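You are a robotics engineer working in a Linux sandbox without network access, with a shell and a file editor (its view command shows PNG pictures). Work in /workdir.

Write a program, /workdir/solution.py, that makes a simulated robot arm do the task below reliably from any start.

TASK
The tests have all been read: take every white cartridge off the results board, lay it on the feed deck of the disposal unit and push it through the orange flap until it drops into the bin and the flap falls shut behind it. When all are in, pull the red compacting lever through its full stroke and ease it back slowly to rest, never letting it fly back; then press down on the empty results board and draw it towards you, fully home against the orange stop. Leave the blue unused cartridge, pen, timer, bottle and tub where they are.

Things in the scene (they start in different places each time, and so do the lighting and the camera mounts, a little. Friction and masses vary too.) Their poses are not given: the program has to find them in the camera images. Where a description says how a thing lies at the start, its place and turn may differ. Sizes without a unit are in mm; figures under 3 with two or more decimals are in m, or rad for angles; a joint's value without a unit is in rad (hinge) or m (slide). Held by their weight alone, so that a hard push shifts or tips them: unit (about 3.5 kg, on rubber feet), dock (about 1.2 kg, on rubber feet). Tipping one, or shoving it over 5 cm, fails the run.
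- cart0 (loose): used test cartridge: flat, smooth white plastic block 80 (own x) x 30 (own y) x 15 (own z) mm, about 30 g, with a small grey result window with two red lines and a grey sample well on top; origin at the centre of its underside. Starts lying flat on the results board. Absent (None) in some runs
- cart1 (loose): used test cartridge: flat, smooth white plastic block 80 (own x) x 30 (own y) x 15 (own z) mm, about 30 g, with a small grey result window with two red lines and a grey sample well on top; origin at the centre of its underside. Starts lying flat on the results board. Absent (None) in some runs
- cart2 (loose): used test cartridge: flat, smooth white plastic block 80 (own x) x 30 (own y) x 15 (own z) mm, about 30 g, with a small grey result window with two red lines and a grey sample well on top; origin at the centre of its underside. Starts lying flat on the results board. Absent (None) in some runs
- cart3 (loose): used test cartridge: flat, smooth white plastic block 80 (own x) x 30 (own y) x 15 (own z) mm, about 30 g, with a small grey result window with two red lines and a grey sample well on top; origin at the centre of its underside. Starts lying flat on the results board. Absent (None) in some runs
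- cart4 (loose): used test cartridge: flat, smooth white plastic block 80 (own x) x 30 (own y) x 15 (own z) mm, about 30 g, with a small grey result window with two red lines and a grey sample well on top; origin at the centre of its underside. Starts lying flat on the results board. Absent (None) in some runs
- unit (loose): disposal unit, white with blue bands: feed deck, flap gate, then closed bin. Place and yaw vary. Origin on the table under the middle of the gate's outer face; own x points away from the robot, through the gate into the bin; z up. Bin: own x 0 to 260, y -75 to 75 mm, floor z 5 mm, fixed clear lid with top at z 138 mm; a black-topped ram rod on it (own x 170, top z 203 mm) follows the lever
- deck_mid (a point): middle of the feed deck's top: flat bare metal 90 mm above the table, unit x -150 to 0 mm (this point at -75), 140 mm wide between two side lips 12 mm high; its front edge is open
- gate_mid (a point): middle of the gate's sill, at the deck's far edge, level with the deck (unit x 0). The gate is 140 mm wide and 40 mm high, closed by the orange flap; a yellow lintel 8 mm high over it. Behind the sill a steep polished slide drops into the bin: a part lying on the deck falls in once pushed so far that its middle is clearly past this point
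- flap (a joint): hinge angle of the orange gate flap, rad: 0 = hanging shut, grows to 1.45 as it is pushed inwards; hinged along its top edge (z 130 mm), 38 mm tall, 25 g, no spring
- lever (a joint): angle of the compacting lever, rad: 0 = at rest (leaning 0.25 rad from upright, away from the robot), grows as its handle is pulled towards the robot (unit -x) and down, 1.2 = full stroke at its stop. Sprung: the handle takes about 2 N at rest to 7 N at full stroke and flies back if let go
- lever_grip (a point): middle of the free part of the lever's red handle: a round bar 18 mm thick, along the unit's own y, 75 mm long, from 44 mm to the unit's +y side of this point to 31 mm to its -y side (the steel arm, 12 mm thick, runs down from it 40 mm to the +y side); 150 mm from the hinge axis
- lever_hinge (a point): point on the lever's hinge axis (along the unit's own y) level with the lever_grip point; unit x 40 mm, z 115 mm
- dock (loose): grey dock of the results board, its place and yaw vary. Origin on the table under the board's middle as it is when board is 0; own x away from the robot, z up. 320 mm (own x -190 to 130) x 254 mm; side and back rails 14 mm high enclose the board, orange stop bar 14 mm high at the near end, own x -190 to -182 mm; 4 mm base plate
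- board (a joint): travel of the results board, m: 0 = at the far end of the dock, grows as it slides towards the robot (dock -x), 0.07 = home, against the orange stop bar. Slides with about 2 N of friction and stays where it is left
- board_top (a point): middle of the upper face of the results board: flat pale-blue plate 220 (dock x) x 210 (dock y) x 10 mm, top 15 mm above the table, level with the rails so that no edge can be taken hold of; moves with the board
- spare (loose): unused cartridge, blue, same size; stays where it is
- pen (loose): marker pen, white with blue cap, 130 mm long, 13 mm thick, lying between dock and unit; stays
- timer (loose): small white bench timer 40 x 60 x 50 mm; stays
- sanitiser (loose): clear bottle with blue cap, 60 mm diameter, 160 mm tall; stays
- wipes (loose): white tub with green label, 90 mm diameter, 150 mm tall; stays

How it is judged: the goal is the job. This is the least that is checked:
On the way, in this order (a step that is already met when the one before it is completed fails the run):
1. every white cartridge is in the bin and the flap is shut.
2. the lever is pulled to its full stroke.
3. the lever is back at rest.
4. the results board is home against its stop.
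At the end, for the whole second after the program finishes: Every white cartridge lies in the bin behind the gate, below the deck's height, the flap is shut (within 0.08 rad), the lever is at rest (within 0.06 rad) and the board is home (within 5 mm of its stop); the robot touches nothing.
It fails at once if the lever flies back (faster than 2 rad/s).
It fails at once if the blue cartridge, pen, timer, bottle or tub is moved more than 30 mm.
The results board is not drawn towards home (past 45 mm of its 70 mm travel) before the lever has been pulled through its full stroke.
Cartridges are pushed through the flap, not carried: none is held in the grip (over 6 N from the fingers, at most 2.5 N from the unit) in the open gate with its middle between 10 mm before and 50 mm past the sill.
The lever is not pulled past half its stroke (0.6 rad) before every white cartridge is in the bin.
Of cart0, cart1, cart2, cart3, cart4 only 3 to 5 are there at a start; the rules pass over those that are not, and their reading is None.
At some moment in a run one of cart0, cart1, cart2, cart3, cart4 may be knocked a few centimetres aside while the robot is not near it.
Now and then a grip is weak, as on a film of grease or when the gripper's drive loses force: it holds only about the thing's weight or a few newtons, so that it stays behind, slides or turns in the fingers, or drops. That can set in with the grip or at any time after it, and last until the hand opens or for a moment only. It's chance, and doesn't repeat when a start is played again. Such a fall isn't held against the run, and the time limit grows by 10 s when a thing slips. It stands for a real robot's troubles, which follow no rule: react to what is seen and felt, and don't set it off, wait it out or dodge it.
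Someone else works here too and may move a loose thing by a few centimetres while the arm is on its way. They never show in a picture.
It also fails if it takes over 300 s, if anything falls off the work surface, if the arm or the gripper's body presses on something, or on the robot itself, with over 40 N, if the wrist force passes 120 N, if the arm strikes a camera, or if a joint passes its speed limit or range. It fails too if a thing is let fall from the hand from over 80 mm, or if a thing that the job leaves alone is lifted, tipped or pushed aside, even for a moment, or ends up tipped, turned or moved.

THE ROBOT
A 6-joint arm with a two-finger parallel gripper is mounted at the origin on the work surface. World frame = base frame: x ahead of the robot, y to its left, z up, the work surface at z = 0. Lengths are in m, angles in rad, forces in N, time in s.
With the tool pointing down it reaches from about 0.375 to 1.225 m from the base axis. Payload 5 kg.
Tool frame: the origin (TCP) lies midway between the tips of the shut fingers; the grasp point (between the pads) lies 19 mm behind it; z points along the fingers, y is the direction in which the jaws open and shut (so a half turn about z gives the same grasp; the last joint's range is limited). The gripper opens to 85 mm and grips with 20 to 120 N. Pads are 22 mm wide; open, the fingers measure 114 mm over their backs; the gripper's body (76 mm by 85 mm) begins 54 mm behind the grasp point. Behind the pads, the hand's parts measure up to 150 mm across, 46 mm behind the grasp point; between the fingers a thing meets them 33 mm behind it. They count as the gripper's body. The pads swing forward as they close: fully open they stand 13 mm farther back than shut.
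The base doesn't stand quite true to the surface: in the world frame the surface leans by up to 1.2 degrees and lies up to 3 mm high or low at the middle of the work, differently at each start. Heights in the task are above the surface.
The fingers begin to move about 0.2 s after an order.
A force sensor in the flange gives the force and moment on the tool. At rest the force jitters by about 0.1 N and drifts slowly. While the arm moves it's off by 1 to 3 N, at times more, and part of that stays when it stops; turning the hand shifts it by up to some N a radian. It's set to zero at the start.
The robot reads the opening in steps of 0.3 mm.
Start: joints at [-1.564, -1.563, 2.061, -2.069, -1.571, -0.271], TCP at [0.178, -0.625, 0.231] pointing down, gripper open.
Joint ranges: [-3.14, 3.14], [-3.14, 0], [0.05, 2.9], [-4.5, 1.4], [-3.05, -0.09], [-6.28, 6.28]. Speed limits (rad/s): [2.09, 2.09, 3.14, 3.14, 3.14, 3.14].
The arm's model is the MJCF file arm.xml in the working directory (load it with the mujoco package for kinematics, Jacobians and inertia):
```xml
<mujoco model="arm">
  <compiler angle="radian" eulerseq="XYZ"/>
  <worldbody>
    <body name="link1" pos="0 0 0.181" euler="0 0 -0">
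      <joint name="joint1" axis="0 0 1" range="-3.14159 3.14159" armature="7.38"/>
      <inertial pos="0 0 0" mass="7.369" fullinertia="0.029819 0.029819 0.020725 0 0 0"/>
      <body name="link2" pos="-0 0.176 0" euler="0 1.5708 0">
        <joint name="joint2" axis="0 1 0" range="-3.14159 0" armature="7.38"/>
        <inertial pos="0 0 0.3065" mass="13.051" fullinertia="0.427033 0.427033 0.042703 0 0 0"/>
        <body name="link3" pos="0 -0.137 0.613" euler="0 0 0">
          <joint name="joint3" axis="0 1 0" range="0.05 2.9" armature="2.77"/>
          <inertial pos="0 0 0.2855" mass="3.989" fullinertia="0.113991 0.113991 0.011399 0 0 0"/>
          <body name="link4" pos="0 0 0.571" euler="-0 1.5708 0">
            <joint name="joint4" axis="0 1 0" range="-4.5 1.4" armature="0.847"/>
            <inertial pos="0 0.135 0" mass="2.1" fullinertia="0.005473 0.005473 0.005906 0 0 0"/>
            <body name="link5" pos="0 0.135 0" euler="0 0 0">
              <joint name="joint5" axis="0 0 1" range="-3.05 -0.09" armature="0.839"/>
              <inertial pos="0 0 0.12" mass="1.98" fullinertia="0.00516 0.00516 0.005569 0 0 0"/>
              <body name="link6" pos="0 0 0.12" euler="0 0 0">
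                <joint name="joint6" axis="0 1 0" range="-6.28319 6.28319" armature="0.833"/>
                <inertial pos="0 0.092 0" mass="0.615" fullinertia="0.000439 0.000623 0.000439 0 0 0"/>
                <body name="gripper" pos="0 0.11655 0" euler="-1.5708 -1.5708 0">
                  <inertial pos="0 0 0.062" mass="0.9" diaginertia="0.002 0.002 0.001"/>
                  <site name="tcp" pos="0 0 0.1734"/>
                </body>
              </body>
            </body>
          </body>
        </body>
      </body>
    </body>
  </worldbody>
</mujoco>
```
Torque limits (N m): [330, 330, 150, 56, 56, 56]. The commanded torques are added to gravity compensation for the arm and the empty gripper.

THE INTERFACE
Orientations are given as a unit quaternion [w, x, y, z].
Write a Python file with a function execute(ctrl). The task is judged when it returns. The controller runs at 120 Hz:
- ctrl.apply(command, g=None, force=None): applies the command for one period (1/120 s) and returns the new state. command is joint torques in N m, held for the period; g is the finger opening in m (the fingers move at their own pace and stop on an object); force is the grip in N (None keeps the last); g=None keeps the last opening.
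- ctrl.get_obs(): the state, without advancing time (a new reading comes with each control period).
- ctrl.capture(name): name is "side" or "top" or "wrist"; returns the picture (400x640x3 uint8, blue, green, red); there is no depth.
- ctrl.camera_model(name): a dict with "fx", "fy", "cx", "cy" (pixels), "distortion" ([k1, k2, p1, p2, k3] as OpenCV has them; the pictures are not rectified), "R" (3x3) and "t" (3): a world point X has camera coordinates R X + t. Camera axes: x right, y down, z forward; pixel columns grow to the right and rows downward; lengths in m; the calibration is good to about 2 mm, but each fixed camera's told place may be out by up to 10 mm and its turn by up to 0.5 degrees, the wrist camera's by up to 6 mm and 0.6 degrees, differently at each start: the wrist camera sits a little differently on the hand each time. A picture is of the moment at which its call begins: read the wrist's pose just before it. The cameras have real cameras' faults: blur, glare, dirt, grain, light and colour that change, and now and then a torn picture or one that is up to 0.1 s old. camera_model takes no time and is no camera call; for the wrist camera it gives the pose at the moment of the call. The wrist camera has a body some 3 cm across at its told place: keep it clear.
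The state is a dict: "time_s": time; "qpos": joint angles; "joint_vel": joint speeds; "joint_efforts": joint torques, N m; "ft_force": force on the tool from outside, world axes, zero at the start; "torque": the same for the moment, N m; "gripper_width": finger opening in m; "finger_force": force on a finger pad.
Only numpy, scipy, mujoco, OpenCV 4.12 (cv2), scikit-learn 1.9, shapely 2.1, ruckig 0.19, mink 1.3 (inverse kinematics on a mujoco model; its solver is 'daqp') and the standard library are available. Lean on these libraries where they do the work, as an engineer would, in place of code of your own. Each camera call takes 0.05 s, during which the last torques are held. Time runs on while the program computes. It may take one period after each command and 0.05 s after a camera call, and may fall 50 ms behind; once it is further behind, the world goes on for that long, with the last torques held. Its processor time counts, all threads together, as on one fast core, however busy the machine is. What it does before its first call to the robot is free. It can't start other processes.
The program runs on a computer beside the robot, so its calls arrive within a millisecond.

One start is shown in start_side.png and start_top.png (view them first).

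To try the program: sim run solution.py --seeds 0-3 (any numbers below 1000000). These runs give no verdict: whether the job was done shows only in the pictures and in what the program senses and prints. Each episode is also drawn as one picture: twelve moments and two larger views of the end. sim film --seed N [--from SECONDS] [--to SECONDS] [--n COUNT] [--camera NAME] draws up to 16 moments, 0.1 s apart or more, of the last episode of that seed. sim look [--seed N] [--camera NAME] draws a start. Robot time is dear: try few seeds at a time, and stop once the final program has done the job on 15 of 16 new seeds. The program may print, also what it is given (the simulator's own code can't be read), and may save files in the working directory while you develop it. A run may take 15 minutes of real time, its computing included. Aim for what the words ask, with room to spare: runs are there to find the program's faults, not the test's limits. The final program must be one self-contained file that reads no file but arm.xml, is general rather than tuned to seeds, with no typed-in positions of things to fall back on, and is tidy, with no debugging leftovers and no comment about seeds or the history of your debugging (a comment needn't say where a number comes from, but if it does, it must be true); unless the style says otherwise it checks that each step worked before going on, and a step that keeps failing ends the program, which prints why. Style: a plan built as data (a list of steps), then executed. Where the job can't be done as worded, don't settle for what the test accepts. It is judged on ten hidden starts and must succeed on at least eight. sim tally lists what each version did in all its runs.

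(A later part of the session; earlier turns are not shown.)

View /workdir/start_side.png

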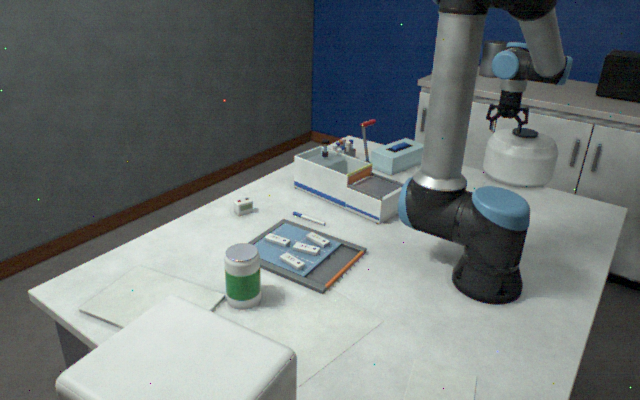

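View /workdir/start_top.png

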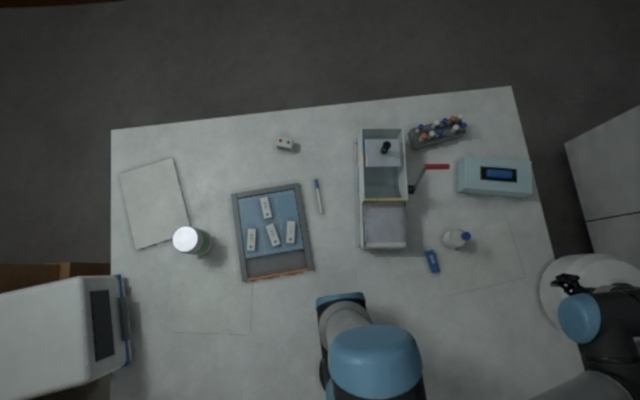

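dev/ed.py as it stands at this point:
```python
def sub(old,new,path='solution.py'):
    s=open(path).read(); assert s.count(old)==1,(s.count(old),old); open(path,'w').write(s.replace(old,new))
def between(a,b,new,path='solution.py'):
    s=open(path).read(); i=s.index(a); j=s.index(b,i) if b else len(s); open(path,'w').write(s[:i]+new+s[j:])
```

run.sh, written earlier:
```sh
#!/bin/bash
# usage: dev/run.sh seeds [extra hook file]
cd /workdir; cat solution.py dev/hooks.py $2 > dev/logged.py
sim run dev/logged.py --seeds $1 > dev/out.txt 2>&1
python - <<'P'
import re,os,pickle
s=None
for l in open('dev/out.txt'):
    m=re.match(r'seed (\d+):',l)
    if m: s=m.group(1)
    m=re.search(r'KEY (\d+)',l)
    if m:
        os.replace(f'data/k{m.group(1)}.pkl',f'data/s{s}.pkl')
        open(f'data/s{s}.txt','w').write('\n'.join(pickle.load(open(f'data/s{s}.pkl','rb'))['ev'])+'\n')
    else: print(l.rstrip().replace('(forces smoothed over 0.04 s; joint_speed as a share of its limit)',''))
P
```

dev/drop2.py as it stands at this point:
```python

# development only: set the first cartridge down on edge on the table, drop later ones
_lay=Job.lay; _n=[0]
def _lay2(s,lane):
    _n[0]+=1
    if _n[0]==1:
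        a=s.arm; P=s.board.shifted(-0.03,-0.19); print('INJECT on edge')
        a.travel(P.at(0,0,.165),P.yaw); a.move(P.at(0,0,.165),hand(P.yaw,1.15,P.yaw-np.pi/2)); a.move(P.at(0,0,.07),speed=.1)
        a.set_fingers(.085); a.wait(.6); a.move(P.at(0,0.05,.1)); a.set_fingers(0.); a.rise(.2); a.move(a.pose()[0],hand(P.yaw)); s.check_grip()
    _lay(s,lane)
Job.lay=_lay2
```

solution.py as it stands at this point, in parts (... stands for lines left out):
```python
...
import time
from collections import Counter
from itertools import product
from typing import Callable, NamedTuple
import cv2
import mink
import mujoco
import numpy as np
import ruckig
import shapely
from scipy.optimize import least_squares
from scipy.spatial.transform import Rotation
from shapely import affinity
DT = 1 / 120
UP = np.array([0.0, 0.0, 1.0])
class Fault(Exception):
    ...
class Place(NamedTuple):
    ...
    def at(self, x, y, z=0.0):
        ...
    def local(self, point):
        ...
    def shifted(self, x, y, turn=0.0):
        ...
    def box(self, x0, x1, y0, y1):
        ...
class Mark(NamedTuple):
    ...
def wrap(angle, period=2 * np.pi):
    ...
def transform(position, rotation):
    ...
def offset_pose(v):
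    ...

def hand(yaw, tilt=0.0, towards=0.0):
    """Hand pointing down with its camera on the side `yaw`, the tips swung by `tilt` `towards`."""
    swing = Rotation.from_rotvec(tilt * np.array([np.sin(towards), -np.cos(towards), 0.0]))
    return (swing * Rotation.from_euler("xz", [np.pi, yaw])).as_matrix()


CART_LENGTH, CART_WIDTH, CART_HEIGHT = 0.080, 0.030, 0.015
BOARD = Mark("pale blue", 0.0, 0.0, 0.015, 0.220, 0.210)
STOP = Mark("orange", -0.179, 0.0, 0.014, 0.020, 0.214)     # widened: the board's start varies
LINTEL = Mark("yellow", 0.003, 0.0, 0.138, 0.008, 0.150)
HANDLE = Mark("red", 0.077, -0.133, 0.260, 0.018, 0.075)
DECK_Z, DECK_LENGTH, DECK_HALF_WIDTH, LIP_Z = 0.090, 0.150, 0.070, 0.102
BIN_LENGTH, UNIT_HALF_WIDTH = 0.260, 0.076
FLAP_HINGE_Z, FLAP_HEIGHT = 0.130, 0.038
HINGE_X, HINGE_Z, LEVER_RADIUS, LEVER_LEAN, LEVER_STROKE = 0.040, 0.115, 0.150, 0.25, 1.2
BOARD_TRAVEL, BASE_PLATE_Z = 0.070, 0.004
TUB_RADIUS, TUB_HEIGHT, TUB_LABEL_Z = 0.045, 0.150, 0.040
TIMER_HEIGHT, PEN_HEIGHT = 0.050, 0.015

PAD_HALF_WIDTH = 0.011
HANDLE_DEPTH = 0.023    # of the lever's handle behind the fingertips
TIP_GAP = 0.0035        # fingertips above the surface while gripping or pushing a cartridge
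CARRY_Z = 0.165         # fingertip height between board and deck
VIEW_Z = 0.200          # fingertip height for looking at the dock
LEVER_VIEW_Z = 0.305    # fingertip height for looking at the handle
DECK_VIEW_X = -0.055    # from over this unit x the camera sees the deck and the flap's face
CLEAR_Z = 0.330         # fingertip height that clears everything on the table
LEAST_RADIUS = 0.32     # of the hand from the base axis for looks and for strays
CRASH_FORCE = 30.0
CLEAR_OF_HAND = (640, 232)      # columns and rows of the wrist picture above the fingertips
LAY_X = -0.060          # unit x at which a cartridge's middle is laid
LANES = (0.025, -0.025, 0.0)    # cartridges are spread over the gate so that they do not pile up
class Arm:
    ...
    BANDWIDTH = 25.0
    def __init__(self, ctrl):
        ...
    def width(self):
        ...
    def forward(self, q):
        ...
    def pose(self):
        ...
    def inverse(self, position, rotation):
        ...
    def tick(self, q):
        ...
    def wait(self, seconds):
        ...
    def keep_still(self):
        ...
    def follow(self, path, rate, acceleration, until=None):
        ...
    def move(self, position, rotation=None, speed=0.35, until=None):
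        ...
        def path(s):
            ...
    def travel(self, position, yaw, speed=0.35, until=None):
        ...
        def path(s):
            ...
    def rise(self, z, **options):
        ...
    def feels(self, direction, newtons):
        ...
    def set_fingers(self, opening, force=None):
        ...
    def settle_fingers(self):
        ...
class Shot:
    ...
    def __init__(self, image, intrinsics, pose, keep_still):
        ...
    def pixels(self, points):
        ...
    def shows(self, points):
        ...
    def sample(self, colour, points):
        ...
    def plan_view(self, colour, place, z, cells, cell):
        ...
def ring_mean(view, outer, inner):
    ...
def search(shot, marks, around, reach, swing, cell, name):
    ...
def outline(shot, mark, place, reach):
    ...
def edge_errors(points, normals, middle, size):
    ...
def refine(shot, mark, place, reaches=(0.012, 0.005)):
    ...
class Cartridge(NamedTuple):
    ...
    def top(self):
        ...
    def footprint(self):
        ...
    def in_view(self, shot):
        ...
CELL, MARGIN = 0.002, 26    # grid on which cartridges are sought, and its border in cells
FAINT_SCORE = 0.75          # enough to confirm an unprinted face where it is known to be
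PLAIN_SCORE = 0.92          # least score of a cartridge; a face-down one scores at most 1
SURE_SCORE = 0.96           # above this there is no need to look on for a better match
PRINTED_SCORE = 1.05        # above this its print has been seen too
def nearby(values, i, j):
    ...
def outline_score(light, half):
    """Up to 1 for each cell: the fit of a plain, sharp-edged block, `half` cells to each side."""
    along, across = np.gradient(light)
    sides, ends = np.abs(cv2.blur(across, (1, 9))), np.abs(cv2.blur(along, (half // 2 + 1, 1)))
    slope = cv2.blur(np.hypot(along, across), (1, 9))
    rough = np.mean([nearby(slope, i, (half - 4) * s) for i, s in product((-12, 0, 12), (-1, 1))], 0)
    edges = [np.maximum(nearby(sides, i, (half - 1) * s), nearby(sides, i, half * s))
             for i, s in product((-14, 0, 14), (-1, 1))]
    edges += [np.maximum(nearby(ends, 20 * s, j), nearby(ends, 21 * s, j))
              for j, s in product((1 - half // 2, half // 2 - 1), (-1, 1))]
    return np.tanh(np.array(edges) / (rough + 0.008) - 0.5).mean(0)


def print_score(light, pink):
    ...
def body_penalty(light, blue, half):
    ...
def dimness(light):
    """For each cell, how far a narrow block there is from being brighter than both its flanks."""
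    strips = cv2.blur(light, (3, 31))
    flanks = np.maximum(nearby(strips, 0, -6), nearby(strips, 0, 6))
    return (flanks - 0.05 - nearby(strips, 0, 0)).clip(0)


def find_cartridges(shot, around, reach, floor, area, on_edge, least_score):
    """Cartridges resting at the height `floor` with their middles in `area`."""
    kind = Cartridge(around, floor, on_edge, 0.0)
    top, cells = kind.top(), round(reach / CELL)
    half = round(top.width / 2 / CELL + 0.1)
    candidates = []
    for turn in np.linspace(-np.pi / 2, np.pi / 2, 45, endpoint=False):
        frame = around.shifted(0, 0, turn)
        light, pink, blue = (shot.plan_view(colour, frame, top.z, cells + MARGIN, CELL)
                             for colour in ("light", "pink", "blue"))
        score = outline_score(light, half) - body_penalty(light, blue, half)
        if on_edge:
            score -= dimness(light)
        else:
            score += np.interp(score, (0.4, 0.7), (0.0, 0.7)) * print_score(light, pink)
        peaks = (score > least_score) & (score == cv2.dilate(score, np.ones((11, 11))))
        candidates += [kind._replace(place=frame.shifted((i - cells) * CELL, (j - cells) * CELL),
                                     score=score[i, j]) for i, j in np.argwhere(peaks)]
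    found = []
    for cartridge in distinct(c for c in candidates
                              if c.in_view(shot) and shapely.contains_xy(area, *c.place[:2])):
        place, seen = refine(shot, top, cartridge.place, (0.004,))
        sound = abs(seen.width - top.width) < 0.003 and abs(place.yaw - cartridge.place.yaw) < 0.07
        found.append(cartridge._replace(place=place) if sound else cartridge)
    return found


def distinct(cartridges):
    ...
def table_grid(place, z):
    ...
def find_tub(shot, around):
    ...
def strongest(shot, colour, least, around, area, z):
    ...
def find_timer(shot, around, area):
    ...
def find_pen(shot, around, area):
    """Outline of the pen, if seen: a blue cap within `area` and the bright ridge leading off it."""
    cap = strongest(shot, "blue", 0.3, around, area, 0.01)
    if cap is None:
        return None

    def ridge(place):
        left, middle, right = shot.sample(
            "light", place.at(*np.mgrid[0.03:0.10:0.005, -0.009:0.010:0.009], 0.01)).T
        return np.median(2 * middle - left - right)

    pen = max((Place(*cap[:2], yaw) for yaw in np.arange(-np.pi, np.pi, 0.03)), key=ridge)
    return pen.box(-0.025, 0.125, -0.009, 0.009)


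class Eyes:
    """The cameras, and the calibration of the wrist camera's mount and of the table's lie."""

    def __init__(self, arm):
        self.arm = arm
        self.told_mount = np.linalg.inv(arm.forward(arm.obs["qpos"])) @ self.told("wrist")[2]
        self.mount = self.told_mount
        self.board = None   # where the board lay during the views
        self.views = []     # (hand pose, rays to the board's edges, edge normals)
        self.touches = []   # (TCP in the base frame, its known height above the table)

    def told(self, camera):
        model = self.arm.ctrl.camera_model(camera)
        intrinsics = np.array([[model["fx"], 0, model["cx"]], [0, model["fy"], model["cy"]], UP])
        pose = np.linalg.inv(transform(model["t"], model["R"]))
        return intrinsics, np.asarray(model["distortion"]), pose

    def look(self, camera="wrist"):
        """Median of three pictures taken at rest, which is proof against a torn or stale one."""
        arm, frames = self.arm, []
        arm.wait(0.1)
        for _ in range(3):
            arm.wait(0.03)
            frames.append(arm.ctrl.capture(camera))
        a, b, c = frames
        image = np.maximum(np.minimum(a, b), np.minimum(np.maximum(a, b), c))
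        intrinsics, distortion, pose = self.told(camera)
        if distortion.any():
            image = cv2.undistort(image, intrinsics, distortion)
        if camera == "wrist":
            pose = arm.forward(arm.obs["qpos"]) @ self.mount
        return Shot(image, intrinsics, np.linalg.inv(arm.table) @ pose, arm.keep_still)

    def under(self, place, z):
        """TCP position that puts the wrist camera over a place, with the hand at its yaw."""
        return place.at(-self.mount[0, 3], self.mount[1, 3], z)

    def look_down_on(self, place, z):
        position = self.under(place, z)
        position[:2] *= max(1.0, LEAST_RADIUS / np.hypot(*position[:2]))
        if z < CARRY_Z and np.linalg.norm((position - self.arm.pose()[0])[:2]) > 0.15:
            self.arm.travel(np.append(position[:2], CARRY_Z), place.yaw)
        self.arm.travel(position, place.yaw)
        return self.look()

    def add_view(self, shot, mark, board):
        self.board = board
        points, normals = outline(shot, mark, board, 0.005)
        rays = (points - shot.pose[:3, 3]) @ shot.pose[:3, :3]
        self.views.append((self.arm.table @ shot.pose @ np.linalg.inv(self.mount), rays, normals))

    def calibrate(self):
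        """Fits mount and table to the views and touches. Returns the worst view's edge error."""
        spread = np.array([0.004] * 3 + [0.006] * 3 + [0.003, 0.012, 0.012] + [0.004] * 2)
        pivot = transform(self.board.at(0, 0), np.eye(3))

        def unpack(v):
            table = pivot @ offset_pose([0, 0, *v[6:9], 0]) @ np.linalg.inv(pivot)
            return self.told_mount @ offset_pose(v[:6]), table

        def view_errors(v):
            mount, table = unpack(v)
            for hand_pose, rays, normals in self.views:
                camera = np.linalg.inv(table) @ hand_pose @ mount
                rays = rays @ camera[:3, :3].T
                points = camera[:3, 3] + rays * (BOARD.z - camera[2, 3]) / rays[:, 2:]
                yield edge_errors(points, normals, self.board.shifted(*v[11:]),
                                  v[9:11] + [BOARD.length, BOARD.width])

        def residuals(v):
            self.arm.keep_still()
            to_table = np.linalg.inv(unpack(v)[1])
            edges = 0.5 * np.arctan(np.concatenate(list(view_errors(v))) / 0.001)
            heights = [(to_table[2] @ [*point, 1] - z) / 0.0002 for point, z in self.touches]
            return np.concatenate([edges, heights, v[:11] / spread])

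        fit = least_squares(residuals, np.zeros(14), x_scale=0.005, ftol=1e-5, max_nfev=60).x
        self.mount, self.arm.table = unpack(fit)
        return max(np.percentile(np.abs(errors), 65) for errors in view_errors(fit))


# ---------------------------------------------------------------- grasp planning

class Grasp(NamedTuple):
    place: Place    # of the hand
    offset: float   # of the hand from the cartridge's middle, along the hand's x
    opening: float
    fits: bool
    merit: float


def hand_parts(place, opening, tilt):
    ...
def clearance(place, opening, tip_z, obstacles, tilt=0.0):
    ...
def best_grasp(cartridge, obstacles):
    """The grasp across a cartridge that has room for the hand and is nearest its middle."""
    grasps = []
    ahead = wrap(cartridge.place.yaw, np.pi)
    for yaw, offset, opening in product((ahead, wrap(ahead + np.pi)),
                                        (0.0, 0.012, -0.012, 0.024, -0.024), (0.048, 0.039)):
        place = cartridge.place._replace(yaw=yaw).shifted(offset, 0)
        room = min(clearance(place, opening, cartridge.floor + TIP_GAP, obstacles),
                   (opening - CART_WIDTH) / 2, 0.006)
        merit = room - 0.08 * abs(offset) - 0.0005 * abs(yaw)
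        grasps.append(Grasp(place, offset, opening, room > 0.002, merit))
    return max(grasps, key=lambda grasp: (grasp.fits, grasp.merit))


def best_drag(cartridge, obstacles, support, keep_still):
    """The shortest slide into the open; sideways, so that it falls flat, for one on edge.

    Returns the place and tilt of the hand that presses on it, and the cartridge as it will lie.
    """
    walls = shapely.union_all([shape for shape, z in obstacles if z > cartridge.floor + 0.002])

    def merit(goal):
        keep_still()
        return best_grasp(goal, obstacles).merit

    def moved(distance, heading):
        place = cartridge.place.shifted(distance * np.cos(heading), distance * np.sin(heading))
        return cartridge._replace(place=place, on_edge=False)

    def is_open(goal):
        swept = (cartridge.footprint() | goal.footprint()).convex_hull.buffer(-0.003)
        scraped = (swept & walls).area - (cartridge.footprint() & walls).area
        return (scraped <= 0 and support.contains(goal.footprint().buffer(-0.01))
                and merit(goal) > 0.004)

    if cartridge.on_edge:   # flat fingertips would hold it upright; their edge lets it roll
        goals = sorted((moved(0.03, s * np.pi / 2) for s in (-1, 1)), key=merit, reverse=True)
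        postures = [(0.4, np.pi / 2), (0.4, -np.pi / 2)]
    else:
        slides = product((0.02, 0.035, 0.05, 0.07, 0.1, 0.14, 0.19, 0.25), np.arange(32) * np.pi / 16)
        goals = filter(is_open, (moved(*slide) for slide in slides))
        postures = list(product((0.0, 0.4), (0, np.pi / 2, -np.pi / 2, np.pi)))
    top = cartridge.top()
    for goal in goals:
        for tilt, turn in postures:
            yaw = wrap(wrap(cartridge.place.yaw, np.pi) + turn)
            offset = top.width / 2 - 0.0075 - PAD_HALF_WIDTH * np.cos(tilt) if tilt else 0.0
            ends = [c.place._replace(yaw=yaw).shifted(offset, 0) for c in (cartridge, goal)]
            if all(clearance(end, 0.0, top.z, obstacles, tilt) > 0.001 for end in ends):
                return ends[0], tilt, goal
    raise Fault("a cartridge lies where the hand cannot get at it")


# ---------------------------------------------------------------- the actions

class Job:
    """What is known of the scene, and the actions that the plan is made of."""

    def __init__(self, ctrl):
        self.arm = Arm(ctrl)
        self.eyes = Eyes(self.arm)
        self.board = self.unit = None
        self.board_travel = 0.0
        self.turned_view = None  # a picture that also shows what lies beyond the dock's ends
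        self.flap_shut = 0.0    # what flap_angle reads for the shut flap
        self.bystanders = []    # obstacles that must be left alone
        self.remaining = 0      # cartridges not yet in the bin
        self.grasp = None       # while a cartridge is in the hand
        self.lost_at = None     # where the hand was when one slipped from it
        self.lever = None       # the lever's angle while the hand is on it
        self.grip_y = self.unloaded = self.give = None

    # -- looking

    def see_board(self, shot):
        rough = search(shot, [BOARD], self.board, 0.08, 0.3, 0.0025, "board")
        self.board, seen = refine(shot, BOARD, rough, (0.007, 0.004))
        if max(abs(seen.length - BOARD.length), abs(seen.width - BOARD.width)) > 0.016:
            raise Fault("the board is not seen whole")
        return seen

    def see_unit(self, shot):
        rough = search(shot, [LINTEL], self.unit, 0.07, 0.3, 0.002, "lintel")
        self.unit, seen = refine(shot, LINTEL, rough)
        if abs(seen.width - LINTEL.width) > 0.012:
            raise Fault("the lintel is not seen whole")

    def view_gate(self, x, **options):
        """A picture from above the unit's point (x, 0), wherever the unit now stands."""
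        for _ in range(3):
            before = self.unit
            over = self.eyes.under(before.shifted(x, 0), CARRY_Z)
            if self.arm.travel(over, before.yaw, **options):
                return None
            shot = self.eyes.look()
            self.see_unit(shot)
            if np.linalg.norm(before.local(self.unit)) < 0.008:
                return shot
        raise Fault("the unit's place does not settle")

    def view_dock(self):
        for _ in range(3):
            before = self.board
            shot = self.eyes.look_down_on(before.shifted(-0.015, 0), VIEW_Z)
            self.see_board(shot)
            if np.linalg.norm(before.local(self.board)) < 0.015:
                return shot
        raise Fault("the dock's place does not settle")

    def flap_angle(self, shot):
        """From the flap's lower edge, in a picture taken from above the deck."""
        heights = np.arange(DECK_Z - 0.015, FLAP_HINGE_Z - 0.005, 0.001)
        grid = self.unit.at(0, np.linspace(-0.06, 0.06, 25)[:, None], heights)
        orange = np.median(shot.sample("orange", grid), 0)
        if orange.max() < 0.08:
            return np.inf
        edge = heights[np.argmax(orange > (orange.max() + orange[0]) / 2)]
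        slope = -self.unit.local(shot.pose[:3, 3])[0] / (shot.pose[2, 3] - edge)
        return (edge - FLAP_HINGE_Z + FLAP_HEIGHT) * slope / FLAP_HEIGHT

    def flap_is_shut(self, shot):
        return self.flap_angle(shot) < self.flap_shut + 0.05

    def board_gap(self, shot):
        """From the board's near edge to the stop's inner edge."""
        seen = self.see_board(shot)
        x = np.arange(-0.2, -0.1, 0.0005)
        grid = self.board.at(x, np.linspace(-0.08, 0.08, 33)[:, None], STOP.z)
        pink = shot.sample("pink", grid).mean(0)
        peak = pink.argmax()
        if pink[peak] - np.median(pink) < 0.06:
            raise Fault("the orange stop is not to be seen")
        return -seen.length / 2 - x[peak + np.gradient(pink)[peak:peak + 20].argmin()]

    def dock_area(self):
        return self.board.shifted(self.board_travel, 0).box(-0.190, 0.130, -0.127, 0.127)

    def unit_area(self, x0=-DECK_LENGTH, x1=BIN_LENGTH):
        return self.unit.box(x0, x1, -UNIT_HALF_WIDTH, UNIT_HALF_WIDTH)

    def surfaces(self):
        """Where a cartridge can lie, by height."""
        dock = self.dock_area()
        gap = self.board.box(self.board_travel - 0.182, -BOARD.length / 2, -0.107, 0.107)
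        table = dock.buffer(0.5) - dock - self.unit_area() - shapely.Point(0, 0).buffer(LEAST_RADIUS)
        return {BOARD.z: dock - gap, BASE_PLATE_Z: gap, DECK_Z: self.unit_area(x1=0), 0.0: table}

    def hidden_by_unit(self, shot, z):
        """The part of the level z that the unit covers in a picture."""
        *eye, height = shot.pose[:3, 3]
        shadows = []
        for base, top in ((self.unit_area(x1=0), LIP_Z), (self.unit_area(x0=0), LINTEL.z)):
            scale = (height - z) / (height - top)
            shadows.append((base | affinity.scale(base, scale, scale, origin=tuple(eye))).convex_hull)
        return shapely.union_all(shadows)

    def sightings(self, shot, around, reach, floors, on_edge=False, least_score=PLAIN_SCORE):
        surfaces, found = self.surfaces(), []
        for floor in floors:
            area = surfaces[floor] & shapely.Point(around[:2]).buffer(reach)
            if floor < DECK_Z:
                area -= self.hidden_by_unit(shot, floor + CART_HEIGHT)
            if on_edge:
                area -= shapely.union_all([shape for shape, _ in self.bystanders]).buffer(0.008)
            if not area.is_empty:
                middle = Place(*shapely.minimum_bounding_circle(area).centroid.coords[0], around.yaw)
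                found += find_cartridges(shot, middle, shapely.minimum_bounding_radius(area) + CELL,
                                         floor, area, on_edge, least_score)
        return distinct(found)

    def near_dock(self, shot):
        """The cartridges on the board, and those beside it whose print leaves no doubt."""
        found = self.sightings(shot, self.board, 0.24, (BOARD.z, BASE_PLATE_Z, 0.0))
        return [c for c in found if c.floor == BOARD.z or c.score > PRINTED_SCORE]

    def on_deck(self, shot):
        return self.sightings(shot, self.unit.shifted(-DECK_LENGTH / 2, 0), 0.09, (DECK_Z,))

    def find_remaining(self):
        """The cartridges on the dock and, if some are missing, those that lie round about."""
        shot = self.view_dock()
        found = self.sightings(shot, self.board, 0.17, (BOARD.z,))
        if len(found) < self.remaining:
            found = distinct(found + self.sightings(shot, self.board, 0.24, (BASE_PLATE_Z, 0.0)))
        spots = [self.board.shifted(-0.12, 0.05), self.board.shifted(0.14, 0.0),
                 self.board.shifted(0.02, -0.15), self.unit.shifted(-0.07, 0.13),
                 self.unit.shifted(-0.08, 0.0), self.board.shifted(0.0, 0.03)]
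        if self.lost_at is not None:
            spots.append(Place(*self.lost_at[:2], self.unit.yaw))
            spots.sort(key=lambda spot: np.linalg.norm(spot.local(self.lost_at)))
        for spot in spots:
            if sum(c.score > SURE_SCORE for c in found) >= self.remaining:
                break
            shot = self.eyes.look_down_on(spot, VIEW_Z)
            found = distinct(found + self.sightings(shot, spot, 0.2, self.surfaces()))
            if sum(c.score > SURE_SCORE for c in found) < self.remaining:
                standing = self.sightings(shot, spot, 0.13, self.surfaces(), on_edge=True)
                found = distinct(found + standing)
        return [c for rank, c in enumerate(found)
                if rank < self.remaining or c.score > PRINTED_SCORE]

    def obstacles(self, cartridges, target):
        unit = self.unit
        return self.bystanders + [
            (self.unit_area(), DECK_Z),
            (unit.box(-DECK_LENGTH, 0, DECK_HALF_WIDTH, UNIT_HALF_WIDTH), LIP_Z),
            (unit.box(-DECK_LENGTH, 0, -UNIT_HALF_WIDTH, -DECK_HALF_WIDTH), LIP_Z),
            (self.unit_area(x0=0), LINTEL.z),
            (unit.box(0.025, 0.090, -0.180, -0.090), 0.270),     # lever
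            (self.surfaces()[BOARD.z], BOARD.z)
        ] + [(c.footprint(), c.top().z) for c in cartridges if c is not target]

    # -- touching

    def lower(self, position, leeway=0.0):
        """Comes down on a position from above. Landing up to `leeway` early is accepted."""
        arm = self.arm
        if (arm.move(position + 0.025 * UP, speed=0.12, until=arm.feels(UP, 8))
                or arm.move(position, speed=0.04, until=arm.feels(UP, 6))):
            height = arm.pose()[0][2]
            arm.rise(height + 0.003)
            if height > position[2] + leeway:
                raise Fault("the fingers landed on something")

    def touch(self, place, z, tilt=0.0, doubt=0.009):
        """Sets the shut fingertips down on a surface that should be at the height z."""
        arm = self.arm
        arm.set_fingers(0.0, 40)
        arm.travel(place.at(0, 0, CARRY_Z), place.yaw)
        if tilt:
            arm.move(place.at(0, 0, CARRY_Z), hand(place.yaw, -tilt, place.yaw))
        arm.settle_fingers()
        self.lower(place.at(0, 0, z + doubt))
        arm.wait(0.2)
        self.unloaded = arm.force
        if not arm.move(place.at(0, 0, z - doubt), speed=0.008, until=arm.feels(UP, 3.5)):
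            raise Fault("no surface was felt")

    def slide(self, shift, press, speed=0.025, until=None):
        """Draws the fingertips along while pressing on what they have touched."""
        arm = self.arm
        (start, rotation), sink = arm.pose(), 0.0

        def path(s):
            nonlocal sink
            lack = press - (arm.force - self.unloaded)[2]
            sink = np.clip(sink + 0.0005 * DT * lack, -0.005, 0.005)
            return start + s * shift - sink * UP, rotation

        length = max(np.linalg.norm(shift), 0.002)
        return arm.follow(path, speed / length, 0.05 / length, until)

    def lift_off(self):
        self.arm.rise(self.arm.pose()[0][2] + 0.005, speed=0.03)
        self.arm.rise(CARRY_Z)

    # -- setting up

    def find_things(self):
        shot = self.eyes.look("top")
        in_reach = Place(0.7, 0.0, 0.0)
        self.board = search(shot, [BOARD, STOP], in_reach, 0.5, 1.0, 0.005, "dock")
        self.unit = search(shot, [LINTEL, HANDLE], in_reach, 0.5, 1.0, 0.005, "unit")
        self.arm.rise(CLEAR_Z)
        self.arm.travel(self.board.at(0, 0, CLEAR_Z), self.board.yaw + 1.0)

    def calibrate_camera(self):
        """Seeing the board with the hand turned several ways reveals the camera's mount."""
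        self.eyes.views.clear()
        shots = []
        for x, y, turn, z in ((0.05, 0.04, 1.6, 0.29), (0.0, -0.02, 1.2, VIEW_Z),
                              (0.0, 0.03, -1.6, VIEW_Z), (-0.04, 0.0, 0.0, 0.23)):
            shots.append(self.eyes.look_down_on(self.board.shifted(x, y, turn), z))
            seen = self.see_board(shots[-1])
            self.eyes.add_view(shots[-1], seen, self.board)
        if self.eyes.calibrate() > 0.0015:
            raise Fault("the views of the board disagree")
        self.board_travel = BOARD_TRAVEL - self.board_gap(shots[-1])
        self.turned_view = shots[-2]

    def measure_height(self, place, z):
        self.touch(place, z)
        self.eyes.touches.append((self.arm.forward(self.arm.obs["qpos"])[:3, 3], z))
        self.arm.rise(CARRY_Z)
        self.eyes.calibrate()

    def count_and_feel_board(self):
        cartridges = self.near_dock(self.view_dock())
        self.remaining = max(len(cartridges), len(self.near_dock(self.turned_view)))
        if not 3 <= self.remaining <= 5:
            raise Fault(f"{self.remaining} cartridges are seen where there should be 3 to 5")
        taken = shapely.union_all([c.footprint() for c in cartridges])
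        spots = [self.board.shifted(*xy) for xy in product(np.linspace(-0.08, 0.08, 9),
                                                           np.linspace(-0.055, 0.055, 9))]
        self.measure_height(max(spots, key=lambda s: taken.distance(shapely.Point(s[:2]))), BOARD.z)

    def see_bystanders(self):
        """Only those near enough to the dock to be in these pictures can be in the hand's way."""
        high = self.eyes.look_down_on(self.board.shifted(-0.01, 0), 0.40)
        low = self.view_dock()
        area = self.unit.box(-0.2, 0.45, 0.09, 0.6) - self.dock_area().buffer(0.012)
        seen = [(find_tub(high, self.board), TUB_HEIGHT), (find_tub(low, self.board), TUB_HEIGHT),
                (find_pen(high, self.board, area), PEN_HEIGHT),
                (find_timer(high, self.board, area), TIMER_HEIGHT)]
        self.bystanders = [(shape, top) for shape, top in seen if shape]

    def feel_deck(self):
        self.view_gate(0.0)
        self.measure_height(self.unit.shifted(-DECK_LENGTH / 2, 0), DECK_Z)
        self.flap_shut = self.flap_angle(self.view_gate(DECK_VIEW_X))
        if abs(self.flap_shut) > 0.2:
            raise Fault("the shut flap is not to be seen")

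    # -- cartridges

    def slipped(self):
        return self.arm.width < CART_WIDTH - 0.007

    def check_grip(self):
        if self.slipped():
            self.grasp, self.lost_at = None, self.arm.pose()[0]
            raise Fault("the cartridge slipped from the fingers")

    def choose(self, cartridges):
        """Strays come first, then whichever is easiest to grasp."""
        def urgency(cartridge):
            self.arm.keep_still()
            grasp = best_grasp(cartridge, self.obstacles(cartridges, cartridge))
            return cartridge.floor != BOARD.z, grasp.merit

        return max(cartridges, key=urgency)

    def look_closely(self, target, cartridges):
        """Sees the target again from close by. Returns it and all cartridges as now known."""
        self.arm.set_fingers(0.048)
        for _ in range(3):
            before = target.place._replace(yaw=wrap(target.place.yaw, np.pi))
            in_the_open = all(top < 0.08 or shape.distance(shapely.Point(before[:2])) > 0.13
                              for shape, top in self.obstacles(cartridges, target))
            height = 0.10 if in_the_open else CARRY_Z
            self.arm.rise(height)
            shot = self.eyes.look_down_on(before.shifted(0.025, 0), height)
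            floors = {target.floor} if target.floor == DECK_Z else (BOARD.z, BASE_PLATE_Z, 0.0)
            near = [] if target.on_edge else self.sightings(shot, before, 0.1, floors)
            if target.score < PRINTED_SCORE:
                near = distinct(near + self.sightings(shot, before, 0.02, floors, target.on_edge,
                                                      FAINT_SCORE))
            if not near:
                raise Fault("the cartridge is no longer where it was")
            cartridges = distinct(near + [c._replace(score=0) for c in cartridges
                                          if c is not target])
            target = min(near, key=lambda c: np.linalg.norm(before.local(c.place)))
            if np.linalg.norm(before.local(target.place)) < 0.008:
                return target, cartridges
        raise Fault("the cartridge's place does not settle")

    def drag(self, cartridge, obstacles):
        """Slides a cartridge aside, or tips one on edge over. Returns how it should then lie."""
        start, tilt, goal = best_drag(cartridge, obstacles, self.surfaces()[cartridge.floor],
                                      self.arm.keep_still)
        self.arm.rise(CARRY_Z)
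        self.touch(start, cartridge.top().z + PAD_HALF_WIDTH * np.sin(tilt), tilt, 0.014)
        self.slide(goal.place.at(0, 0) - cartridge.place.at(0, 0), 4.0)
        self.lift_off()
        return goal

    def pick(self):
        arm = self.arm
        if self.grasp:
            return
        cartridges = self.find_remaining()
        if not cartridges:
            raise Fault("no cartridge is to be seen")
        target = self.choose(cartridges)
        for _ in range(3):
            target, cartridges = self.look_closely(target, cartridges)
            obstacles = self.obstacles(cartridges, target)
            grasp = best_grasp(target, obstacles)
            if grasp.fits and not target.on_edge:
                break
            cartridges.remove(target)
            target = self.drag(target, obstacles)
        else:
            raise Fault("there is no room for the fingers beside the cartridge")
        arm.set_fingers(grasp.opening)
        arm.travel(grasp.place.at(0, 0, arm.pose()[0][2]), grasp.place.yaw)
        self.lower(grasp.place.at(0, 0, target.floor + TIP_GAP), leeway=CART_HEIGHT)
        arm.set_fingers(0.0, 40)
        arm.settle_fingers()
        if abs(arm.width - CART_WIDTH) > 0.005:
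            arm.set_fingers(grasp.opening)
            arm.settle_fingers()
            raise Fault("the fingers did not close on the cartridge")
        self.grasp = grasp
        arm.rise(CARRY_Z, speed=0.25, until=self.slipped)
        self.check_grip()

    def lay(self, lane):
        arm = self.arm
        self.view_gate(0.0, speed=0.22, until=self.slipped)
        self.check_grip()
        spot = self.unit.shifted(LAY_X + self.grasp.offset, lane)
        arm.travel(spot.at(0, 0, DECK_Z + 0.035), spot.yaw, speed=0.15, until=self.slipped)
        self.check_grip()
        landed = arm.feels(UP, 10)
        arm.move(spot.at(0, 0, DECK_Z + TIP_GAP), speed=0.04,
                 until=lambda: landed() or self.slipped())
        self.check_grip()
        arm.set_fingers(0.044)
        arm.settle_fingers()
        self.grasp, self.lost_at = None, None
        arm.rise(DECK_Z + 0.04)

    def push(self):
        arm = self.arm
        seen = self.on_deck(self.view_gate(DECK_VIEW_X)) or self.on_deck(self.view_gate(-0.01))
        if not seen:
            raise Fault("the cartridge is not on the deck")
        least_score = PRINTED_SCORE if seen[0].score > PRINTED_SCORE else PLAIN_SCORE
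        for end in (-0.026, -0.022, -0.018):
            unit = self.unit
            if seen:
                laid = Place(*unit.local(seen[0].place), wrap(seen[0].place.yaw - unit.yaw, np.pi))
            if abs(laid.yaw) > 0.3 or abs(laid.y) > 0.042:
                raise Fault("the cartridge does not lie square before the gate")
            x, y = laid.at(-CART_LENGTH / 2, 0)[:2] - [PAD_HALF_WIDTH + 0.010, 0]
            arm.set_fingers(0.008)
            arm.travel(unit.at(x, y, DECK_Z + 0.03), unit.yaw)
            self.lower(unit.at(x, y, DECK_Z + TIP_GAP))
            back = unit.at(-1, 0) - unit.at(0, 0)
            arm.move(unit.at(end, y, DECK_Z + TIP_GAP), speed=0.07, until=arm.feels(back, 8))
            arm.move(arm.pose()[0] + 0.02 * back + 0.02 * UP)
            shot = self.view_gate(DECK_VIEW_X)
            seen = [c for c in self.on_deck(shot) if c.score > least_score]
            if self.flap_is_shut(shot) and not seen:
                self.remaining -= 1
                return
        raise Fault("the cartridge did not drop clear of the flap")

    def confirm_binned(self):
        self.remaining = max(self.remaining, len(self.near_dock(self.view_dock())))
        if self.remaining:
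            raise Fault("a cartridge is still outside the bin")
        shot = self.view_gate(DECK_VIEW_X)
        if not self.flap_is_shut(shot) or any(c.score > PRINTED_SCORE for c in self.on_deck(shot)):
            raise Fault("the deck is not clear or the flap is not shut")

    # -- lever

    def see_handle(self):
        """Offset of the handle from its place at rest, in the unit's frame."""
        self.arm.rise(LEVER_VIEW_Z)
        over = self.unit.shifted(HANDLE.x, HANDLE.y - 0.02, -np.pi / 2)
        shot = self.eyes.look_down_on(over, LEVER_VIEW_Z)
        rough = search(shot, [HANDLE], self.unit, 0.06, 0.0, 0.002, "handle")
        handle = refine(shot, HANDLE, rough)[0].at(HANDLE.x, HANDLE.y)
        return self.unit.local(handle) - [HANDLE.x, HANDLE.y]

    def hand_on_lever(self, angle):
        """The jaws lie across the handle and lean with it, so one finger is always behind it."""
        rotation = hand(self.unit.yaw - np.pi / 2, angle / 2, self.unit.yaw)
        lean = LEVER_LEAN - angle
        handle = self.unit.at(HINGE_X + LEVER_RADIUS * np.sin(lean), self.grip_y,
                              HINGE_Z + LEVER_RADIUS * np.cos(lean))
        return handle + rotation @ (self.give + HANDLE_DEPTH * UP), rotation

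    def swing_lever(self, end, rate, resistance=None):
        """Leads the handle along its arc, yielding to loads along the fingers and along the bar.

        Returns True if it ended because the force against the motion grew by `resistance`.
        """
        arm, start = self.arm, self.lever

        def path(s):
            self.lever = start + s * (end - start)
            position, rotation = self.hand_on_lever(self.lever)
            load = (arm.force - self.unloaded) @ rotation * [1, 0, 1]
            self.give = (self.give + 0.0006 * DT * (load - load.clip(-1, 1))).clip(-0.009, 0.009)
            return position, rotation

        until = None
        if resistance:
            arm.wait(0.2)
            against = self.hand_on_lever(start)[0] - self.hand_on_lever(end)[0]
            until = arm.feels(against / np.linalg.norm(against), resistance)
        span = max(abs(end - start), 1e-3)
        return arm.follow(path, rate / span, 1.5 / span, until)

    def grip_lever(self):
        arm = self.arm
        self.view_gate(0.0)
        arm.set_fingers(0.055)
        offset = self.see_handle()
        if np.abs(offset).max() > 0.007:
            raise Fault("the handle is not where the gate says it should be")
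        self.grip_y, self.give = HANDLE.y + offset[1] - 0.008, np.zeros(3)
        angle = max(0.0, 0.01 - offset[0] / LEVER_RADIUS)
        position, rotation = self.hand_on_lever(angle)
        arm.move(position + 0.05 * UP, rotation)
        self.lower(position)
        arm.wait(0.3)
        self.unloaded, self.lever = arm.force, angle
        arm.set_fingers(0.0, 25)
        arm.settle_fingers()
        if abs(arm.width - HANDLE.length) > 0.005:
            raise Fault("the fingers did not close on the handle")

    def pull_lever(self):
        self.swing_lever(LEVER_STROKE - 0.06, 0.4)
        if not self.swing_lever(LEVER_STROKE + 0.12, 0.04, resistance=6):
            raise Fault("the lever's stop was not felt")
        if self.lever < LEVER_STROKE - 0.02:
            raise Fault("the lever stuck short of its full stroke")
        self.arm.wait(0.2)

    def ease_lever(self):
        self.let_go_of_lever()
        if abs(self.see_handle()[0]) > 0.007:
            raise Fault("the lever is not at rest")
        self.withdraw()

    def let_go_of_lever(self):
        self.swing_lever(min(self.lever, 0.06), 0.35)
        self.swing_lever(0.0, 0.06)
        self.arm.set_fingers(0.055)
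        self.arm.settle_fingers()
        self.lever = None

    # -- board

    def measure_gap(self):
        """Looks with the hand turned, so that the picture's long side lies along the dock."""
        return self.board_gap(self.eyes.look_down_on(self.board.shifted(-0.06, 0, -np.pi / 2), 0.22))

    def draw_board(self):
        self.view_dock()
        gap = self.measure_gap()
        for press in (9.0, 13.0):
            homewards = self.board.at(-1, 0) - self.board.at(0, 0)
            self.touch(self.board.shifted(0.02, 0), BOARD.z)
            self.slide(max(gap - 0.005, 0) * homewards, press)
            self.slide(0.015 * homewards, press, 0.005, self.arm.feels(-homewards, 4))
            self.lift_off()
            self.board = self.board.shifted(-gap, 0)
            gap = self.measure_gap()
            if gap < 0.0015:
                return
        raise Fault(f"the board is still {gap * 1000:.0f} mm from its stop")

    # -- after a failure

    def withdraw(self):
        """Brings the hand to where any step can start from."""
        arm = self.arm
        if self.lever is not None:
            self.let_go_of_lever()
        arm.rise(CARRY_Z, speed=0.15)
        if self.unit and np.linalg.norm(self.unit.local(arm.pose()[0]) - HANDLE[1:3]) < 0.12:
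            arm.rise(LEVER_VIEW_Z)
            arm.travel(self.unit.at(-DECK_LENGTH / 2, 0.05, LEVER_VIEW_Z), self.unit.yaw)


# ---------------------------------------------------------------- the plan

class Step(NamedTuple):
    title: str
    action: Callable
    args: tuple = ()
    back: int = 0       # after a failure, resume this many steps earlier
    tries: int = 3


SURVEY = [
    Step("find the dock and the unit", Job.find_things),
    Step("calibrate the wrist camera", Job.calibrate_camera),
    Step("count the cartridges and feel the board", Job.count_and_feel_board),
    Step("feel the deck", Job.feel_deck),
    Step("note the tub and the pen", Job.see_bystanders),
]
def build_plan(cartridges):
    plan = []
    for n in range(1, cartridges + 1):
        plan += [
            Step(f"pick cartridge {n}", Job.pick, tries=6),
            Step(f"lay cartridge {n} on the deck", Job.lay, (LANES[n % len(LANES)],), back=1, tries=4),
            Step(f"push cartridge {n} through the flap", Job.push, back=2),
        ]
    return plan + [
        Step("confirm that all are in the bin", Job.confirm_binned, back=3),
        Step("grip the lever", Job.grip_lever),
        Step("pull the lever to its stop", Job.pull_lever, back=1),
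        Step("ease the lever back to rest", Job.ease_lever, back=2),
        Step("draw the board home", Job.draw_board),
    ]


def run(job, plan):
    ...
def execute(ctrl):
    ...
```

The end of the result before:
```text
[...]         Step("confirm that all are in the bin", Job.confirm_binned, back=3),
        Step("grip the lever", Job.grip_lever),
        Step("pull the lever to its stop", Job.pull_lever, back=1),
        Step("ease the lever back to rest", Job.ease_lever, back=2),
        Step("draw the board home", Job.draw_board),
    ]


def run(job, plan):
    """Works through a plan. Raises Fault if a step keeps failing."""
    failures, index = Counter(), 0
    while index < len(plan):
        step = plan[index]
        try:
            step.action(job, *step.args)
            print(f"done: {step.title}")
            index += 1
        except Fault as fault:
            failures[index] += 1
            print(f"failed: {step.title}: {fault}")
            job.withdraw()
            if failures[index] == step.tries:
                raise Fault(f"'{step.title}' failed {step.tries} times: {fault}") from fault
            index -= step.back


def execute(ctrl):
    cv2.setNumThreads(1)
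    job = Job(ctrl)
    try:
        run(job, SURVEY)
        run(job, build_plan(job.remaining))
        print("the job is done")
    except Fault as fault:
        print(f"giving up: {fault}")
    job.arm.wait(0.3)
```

```bash
cd /workdir; cat > dev/e17.py <<'E'
from ed import *
# weak grip on a cartridge
sub('''        self.lower(grasp.place.at(0, 0, target.floor + TIP_GAP), leeway=CART_HEIGHT)
        arm.set_fingers(0.0, 40)
''','''        self.lower(grasp.place.at(0, 0, target.floor + TIP_GAP), leeway=CART_HEIGHT)
        self.grip_and_lift(grasp)

    def grip_and_lift(self, grasp):
        arm, start = self.arm, self.arm.pose()[0]
        arm.set_fingers(0.0, 40)
''')
sub('''        arm.rise(CARRY_Z, speed=0.25, until=self.slipped)
        self.check_grip()
''','''        if arm.rise(CARRY_Z, speed=0.25, until=lambda: arm.obs["finger_force"] < 5):
            arm.wait(0.1)
            self.check_grip()
            arm.move(start, speed=0.05, until=arm.feels(UP, 5))
            self.release(grasp.opening)
            raise Fault("the grip went slack, so the cartridge was put down again")
        self.check_grip()

    def release(self, opening):
        self.arm.set_fingers(opening)
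        self.arm.settle_fingers()
        self.grasp = None
''')
sub('''            arm.set_fingers(grasp.opening)
            arm.settle_fingers()
            raise Fault("the fingers did not close on the cartridge")''','''            self.release(grasp.opening)
            raise Fault("the fingers did not close on the cartridge")''')
sub('''        arm.set_fingers(0.044)
        arm.settle_fingers()
        self.grasp, self.lost_at = None, None
''','''        self.release(0.044)
        self.lost_at = None
''')
sub('''            if grasp.fits and not target.on_edge:
                break
            cartridges.remove(target)
''','''            cartridges.remove(target)
            if target.floor == BASE_PLATE_Z and not grasp.fits:     # take what stands above the rails
                grasp = best_grasp(target._replace(floor=BOARD.z + 0.001 - TIP_GAP), obstacles)
            if grasp.fits and not target.on_edge:
                break
''')
sub('     # take what stands above the rails','  # take the part above the rails')
sub('self.lower(grasp.place.at(0, 0, target.floor + TIP_GAP), leeway','self.lower(grasp.place.at(0, 0, grasp.z), leeway')
sub('''    place: Place    # of the hand
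''','''    place: Place    # of the hand
    z: float        # of the fingertips
''')
sub('''    ahead = wrap(cartridge.place.yaw, np.pi)
''','''    ahead, z = wrap(cartridge.place.yaw, np.pi), cartridge.floor + TIP_GAP
''')
sub('''clearance(place, opening, cartridge.floor + TIP_GAP, obstacles),
                   (opening''','''clearance(place, opening, z, obstacles), (opening''')
sub('Grasp(place, offset,','Grasp(place, z, offset,')
# weak grip on the lever
sub('''        return handle + rotation @ (self.give + HANDLE_DEPTH * UP), rotation
''','''        pad_retreat = 0.013 * (self.spread / (FULL_OPENING - HANDLE.length)) ** 2
        shift = self.give + [0.0, self.spread / 2, HANDLE_DEPTH + pad_retreat]
        return handle + rotation @ shift, rotation
''')
sub('''.clip(-0.009, 0.009)
''','''.clip(-0.009, 0.009)
            self.spread += 0.07 * (max(arm.width - HANDLE.length, 0.0) - self.spread)
''')
sub('''
        Returns True if it ended because the force against''','''
        If the spring prises the jaws apart, the hand shifts to keep the far pad on the handle.
        Returns True if it ended because the force against''')
sub('''        self.grip_y, self.give = HANDLE.y + offset[1] - 0.008, np.zeros(3)
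''','''        self.grip_y, self.give, self.spread = HANDLE.y + offset[1] - 0.008, np.zeros(3), 0.0
''')
sub('''        self.arm.set_fingers(0.055)
        self.arm.settle_fingers()
        self.lever = None
''','''        self.release(FULL_OPENING)
        self.lever, self.spread = None, 0.0
        self.arm.move(*self.hand_on_lever(0.0), speed=0.03)
''')
sub('''        self.grip_y = self.unloaded = self.give = None
''','''        self.grip_y = None      # unit y at which the handle is held
        self.give = None        # how far the hand has yielded to the handle, in the tool frame
        self.spread = None      # how much wider than the handle the jaws stand
        self.unloaded = None    # force reading just before the present contact
''')
sub('''HANDLE_DEPTH = 0.023 ''','''FULL_OPENING = 0.085
HANDLE_DEPTH = 0.025 ''')
# checks
sub('''[(shape, top) for shape, top in seen if shape]''','''[(shape - dock, top) for shape, top in seen
                           if shape and not dock.contains(shape)]''')
sub('''        area = self.unit.box(-0.2, 0.45, 0.09, 0.6) - self.dock_area().buffer(0.012)
''','''        dock = self.dock_area()
        area = self.unit.box(-0.2, 0.45, 0.09, 0.6) - dock.buffer(0.012)
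''')
between('''        self.remaining = max(self.remaining, len(self.near_dock(self.view_dock())))''','''    # -- lever''','''        left = self.near_dock(self.view_dock())
        shot = self.view_gate(DECK_VIEW_X)
        left += [c for c in self.on_deck(shot) if c.score > PRINTED_SCORE]
        self.remaining = max(self.remaining, len(left))
        if self.remaining:
            raise Fault("a cartridge is still outside the bin")
        if not self.flap_is_shut(shot):
            raise Fault("the flap is not shut")

''')
# tidying
sub('''CART_LENGTH, CART_WIDTH, CART_HEIGHT = 0.080''','''# Shapes of the things, each in its own frame.
CART_LENGTH, CART_WIDTH, CART_HEIGHT = 0.080''')
sub('''PAD_HALF_WIDTH = 0.011
''','''# The hand and the way it works.
PAD_HALF_WIDTH = 0.011
''')
sub('''(half - 4) * s) for i, s in product((-12, 0, 12), (-1, 1))], 0)''','''(half - 4) * s)
                     for i, s in product((-12, 0, 12), (-1, 1))], 0)''')
sub('''        slides = product((0.02, 0.035, 0.05, 0.07, 0.1, 0.14, 0.19, 0.25), np.arange(32) * np.pi / 16)
''','''        slides = product((0.02, 0.035, 0.05, 0.07, 0.1, 0.14, 0.19, 0.25),
                         np.arange(32) * np.pi / 16)
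''')
sub('''        table = dock.buffer(0.5) - dock - self.unit_area() - shapely.Point(0, 0).buffer(LEAST_RADIUS)
''','''        too_near = shapely.Point(0, 0).buffer(LEAST_RADIUS)
        table = dock.buffer(0.5) - dock - self.unit_area() - too_near
''')
sub('''            shadows.append((base | affinity.scale(base, scale, scale, origin=tuple(eye))).convex_hull)
''','''            roof = affinity.scale(base, scale, scale, origin=tuple(eye))
            shadows.append((base | roof).convex_hull)
''')
sub('''                middle = Place(*shapely.minimum_bounding_circle(area).centroid.coords[0], around.yaw)
                found += find_cartridges(shot, middle, shapely.minimum_bounding_radius(area) + CELL,
                                         floor, area, on_edge, least_score)
''','''                found += find_cartridges(shot, area, floor, on_edge, least_score)
''')
sub('def find_cartridges(shot, around, reach, floor, area, on_edge, least_score):','def find_cartridges(shot, area, floor, on_edge, least_score):')
sub('''    kind = Cartridge(around, floor, on_edge, 0.0)
    top, cells = kind.top(), round(reach / CELL)
''','''    around = Place(*shapely.minimum_bounding_circle(area).centroid.coords[0], 0.0)
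    kind = Cartridge(around, floor, on_edge, 0.0)
    top, cells = kind.top(), round(shapely.minimum_bounding_radius(area) / CELL) + 1
''')
sub('''        return self.board_gap(self.eyes.look_down_on(self.board.shifted(-0.06, 0, -np.pi / 2), 0.22))
''','''        over = self.board.shifted(-0.06, 0, -np.pi / 2)
        return self.board_gap(self.eyes.look_down_on(over, 0.22))
''')
sub('''        plan += [
''','''        lane = LANES[n % len(LANES)]
        plan += [
''')
sub('(LANES[n % len(LANES)],), back','(lane,), back')
sub('note the tub and the pen','note the tub, the pen and the timer')
sub('    # -- after a failure','    # -- between steps')
E
python dev/e17.py; awk 'length>100{print FILENAME":"NR": "length}' solution.py
cat > dev/edge.py <<'E'

# development only: stand the last cartridge on edge on the board; open the jaws during the pull
_lay=Job.lay; _n=[0]
def _lay2(s,lane):
    if s.remaining==1 and not _n[0]:
        _n[0]=1; a=s.arm; P=s.board.shifted(-0.03,-0.02); print('INJECT on edge')
        a.travel(P.at(0,0,.2),P.yaw+np.pi/2); a.move(P.at(0,0,.2),hand(P.yaw+np.pi/2,-1.3,P.yaw)); a.move(P.at(0,0,.085),speed=.08)
        a.set_fingers(.0); a.wait(.1)
        a.set_fingers(.06); a.wait(.35); a.move(P.at(0.07,0,.09),speed=.6); a.wait(.3); a.rise(.2); a.set_fingers(0.); a.move(a.pose()[0],hand(P.yaw+np.pi/2)); s.check_grip()
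    _lay(s,lane)
Job.lay=_lay2
_J=[None]; _ji=Job.__init__
def _jinit(s,c): _ji(s,c); _J[0]=s
Job.__init__=_jinit
_W=[0.0]; _t2=Arm.tick
def _tick2(s,q):
    j=_J[0]; keep=s.opening
    if j and j.lever is not None and s.opening==0 and (j.lever>.7 or _W[0]):
        _W[0]=min(.085,max(_W[0],.017)+.0007); s.opening=_W[0]
    _t2(s,q); s.opening=keep
Arm.tick=_tick2
_lk=Eyes.look; _T=[0.,time.time()]
def _look(s,*a):
    t=time.time(); r=_lk(s,*a); _T[0]+=time.time()-t; _ev('wall',_T[0],time.time()-_T[1]); return r
Eyes.look=_look
E
time dev/run.sh 6 dev/edge.py | grep -v -E "done: (lay|push|find|cal|count|feel|note)";  grep -A2 -E "best_drag|True" data/s6.txt  | cut -c1-200; grep -E "swing|handle" data/s6.txt; grep wall data/s6.txt | tail -1
```

```text
seed 6: ran (168.72 s, 0.05 s of it while the program computed)
  peaks : {'wrist_N': 18.3, 'joint_speed': 0.5}; upsets: ['cart0 knocked at 22.0 s']
  printed:
    38.6 failed: pick cartridge 1: the grip went slack, so the cartridge was put down again
    46.5 done: pick cartridge 1
    75.5 done: pick cartridge 2
    94.1 done: pick cartridge 3
    94.1 INJECT on edge
    102.5 failed: lay cartridge 3 on the deck: the cartridge slipped from the fingers
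    110.9 done: pick cartridge 3
    127.5 done: confirm that all are in the bin
    134.3 done: grip the lever
    139.9 done: pull the lever to its stop
    149.7 done: ease the lever back to rest
    167.1 done: draw the board home
    167.1 the job is done
seed 6 drawn, picture: /workdir/pics/film_28_6.png
1 run
 62.19 #18 best_drag ((0.6431 0.1836 -0.1352) 0.0000 ((0.6298 0.1686 -0.1352) 0.0150 False 1.6901))
 62.85 #18 >> touch
 71.29 #19 wall 47.3349 227.9415
--
139.68 #33 swing_lever True (1.2175 [ 0.      0.     -0.0049] [11.4588  0.5247  8.5613] 0.0850)
139.88 #33 PRINT done: pull the lever to its stop
139.88 #33 >> ease_lever
131.38 #33 see_handle [-0.001  -0.0015] 
137.47 #33 swing_lever False (1.1400 [-0.0003  0.     -0.0041] [ 1.7383 -0.3863  6.7647] 0.0850)
139.68 #33 swing_lever True (1.2175 [ 0.      0.     -0.0049] [11.4588  0.5247  8.5613] 0.0850)
143.54 #33 swing_lever False (0.0600 [ 0.0001  0.     -0.0003] [ 2.0388 -0.0637 -1.583 ] 0.0850)
144.68 #33 swing_lever False (0.0000 [ 0.0001  0.     -0.0001] [-0.0142  0.2105 -0.4963] 0.0850)
148.07 #34 see_handle [-0.001  -0.0016] 
167.03 #37 wall 88.0385 490.4877

real	8m21.581s
user	0m0.437s
sys	0m0.048s
```

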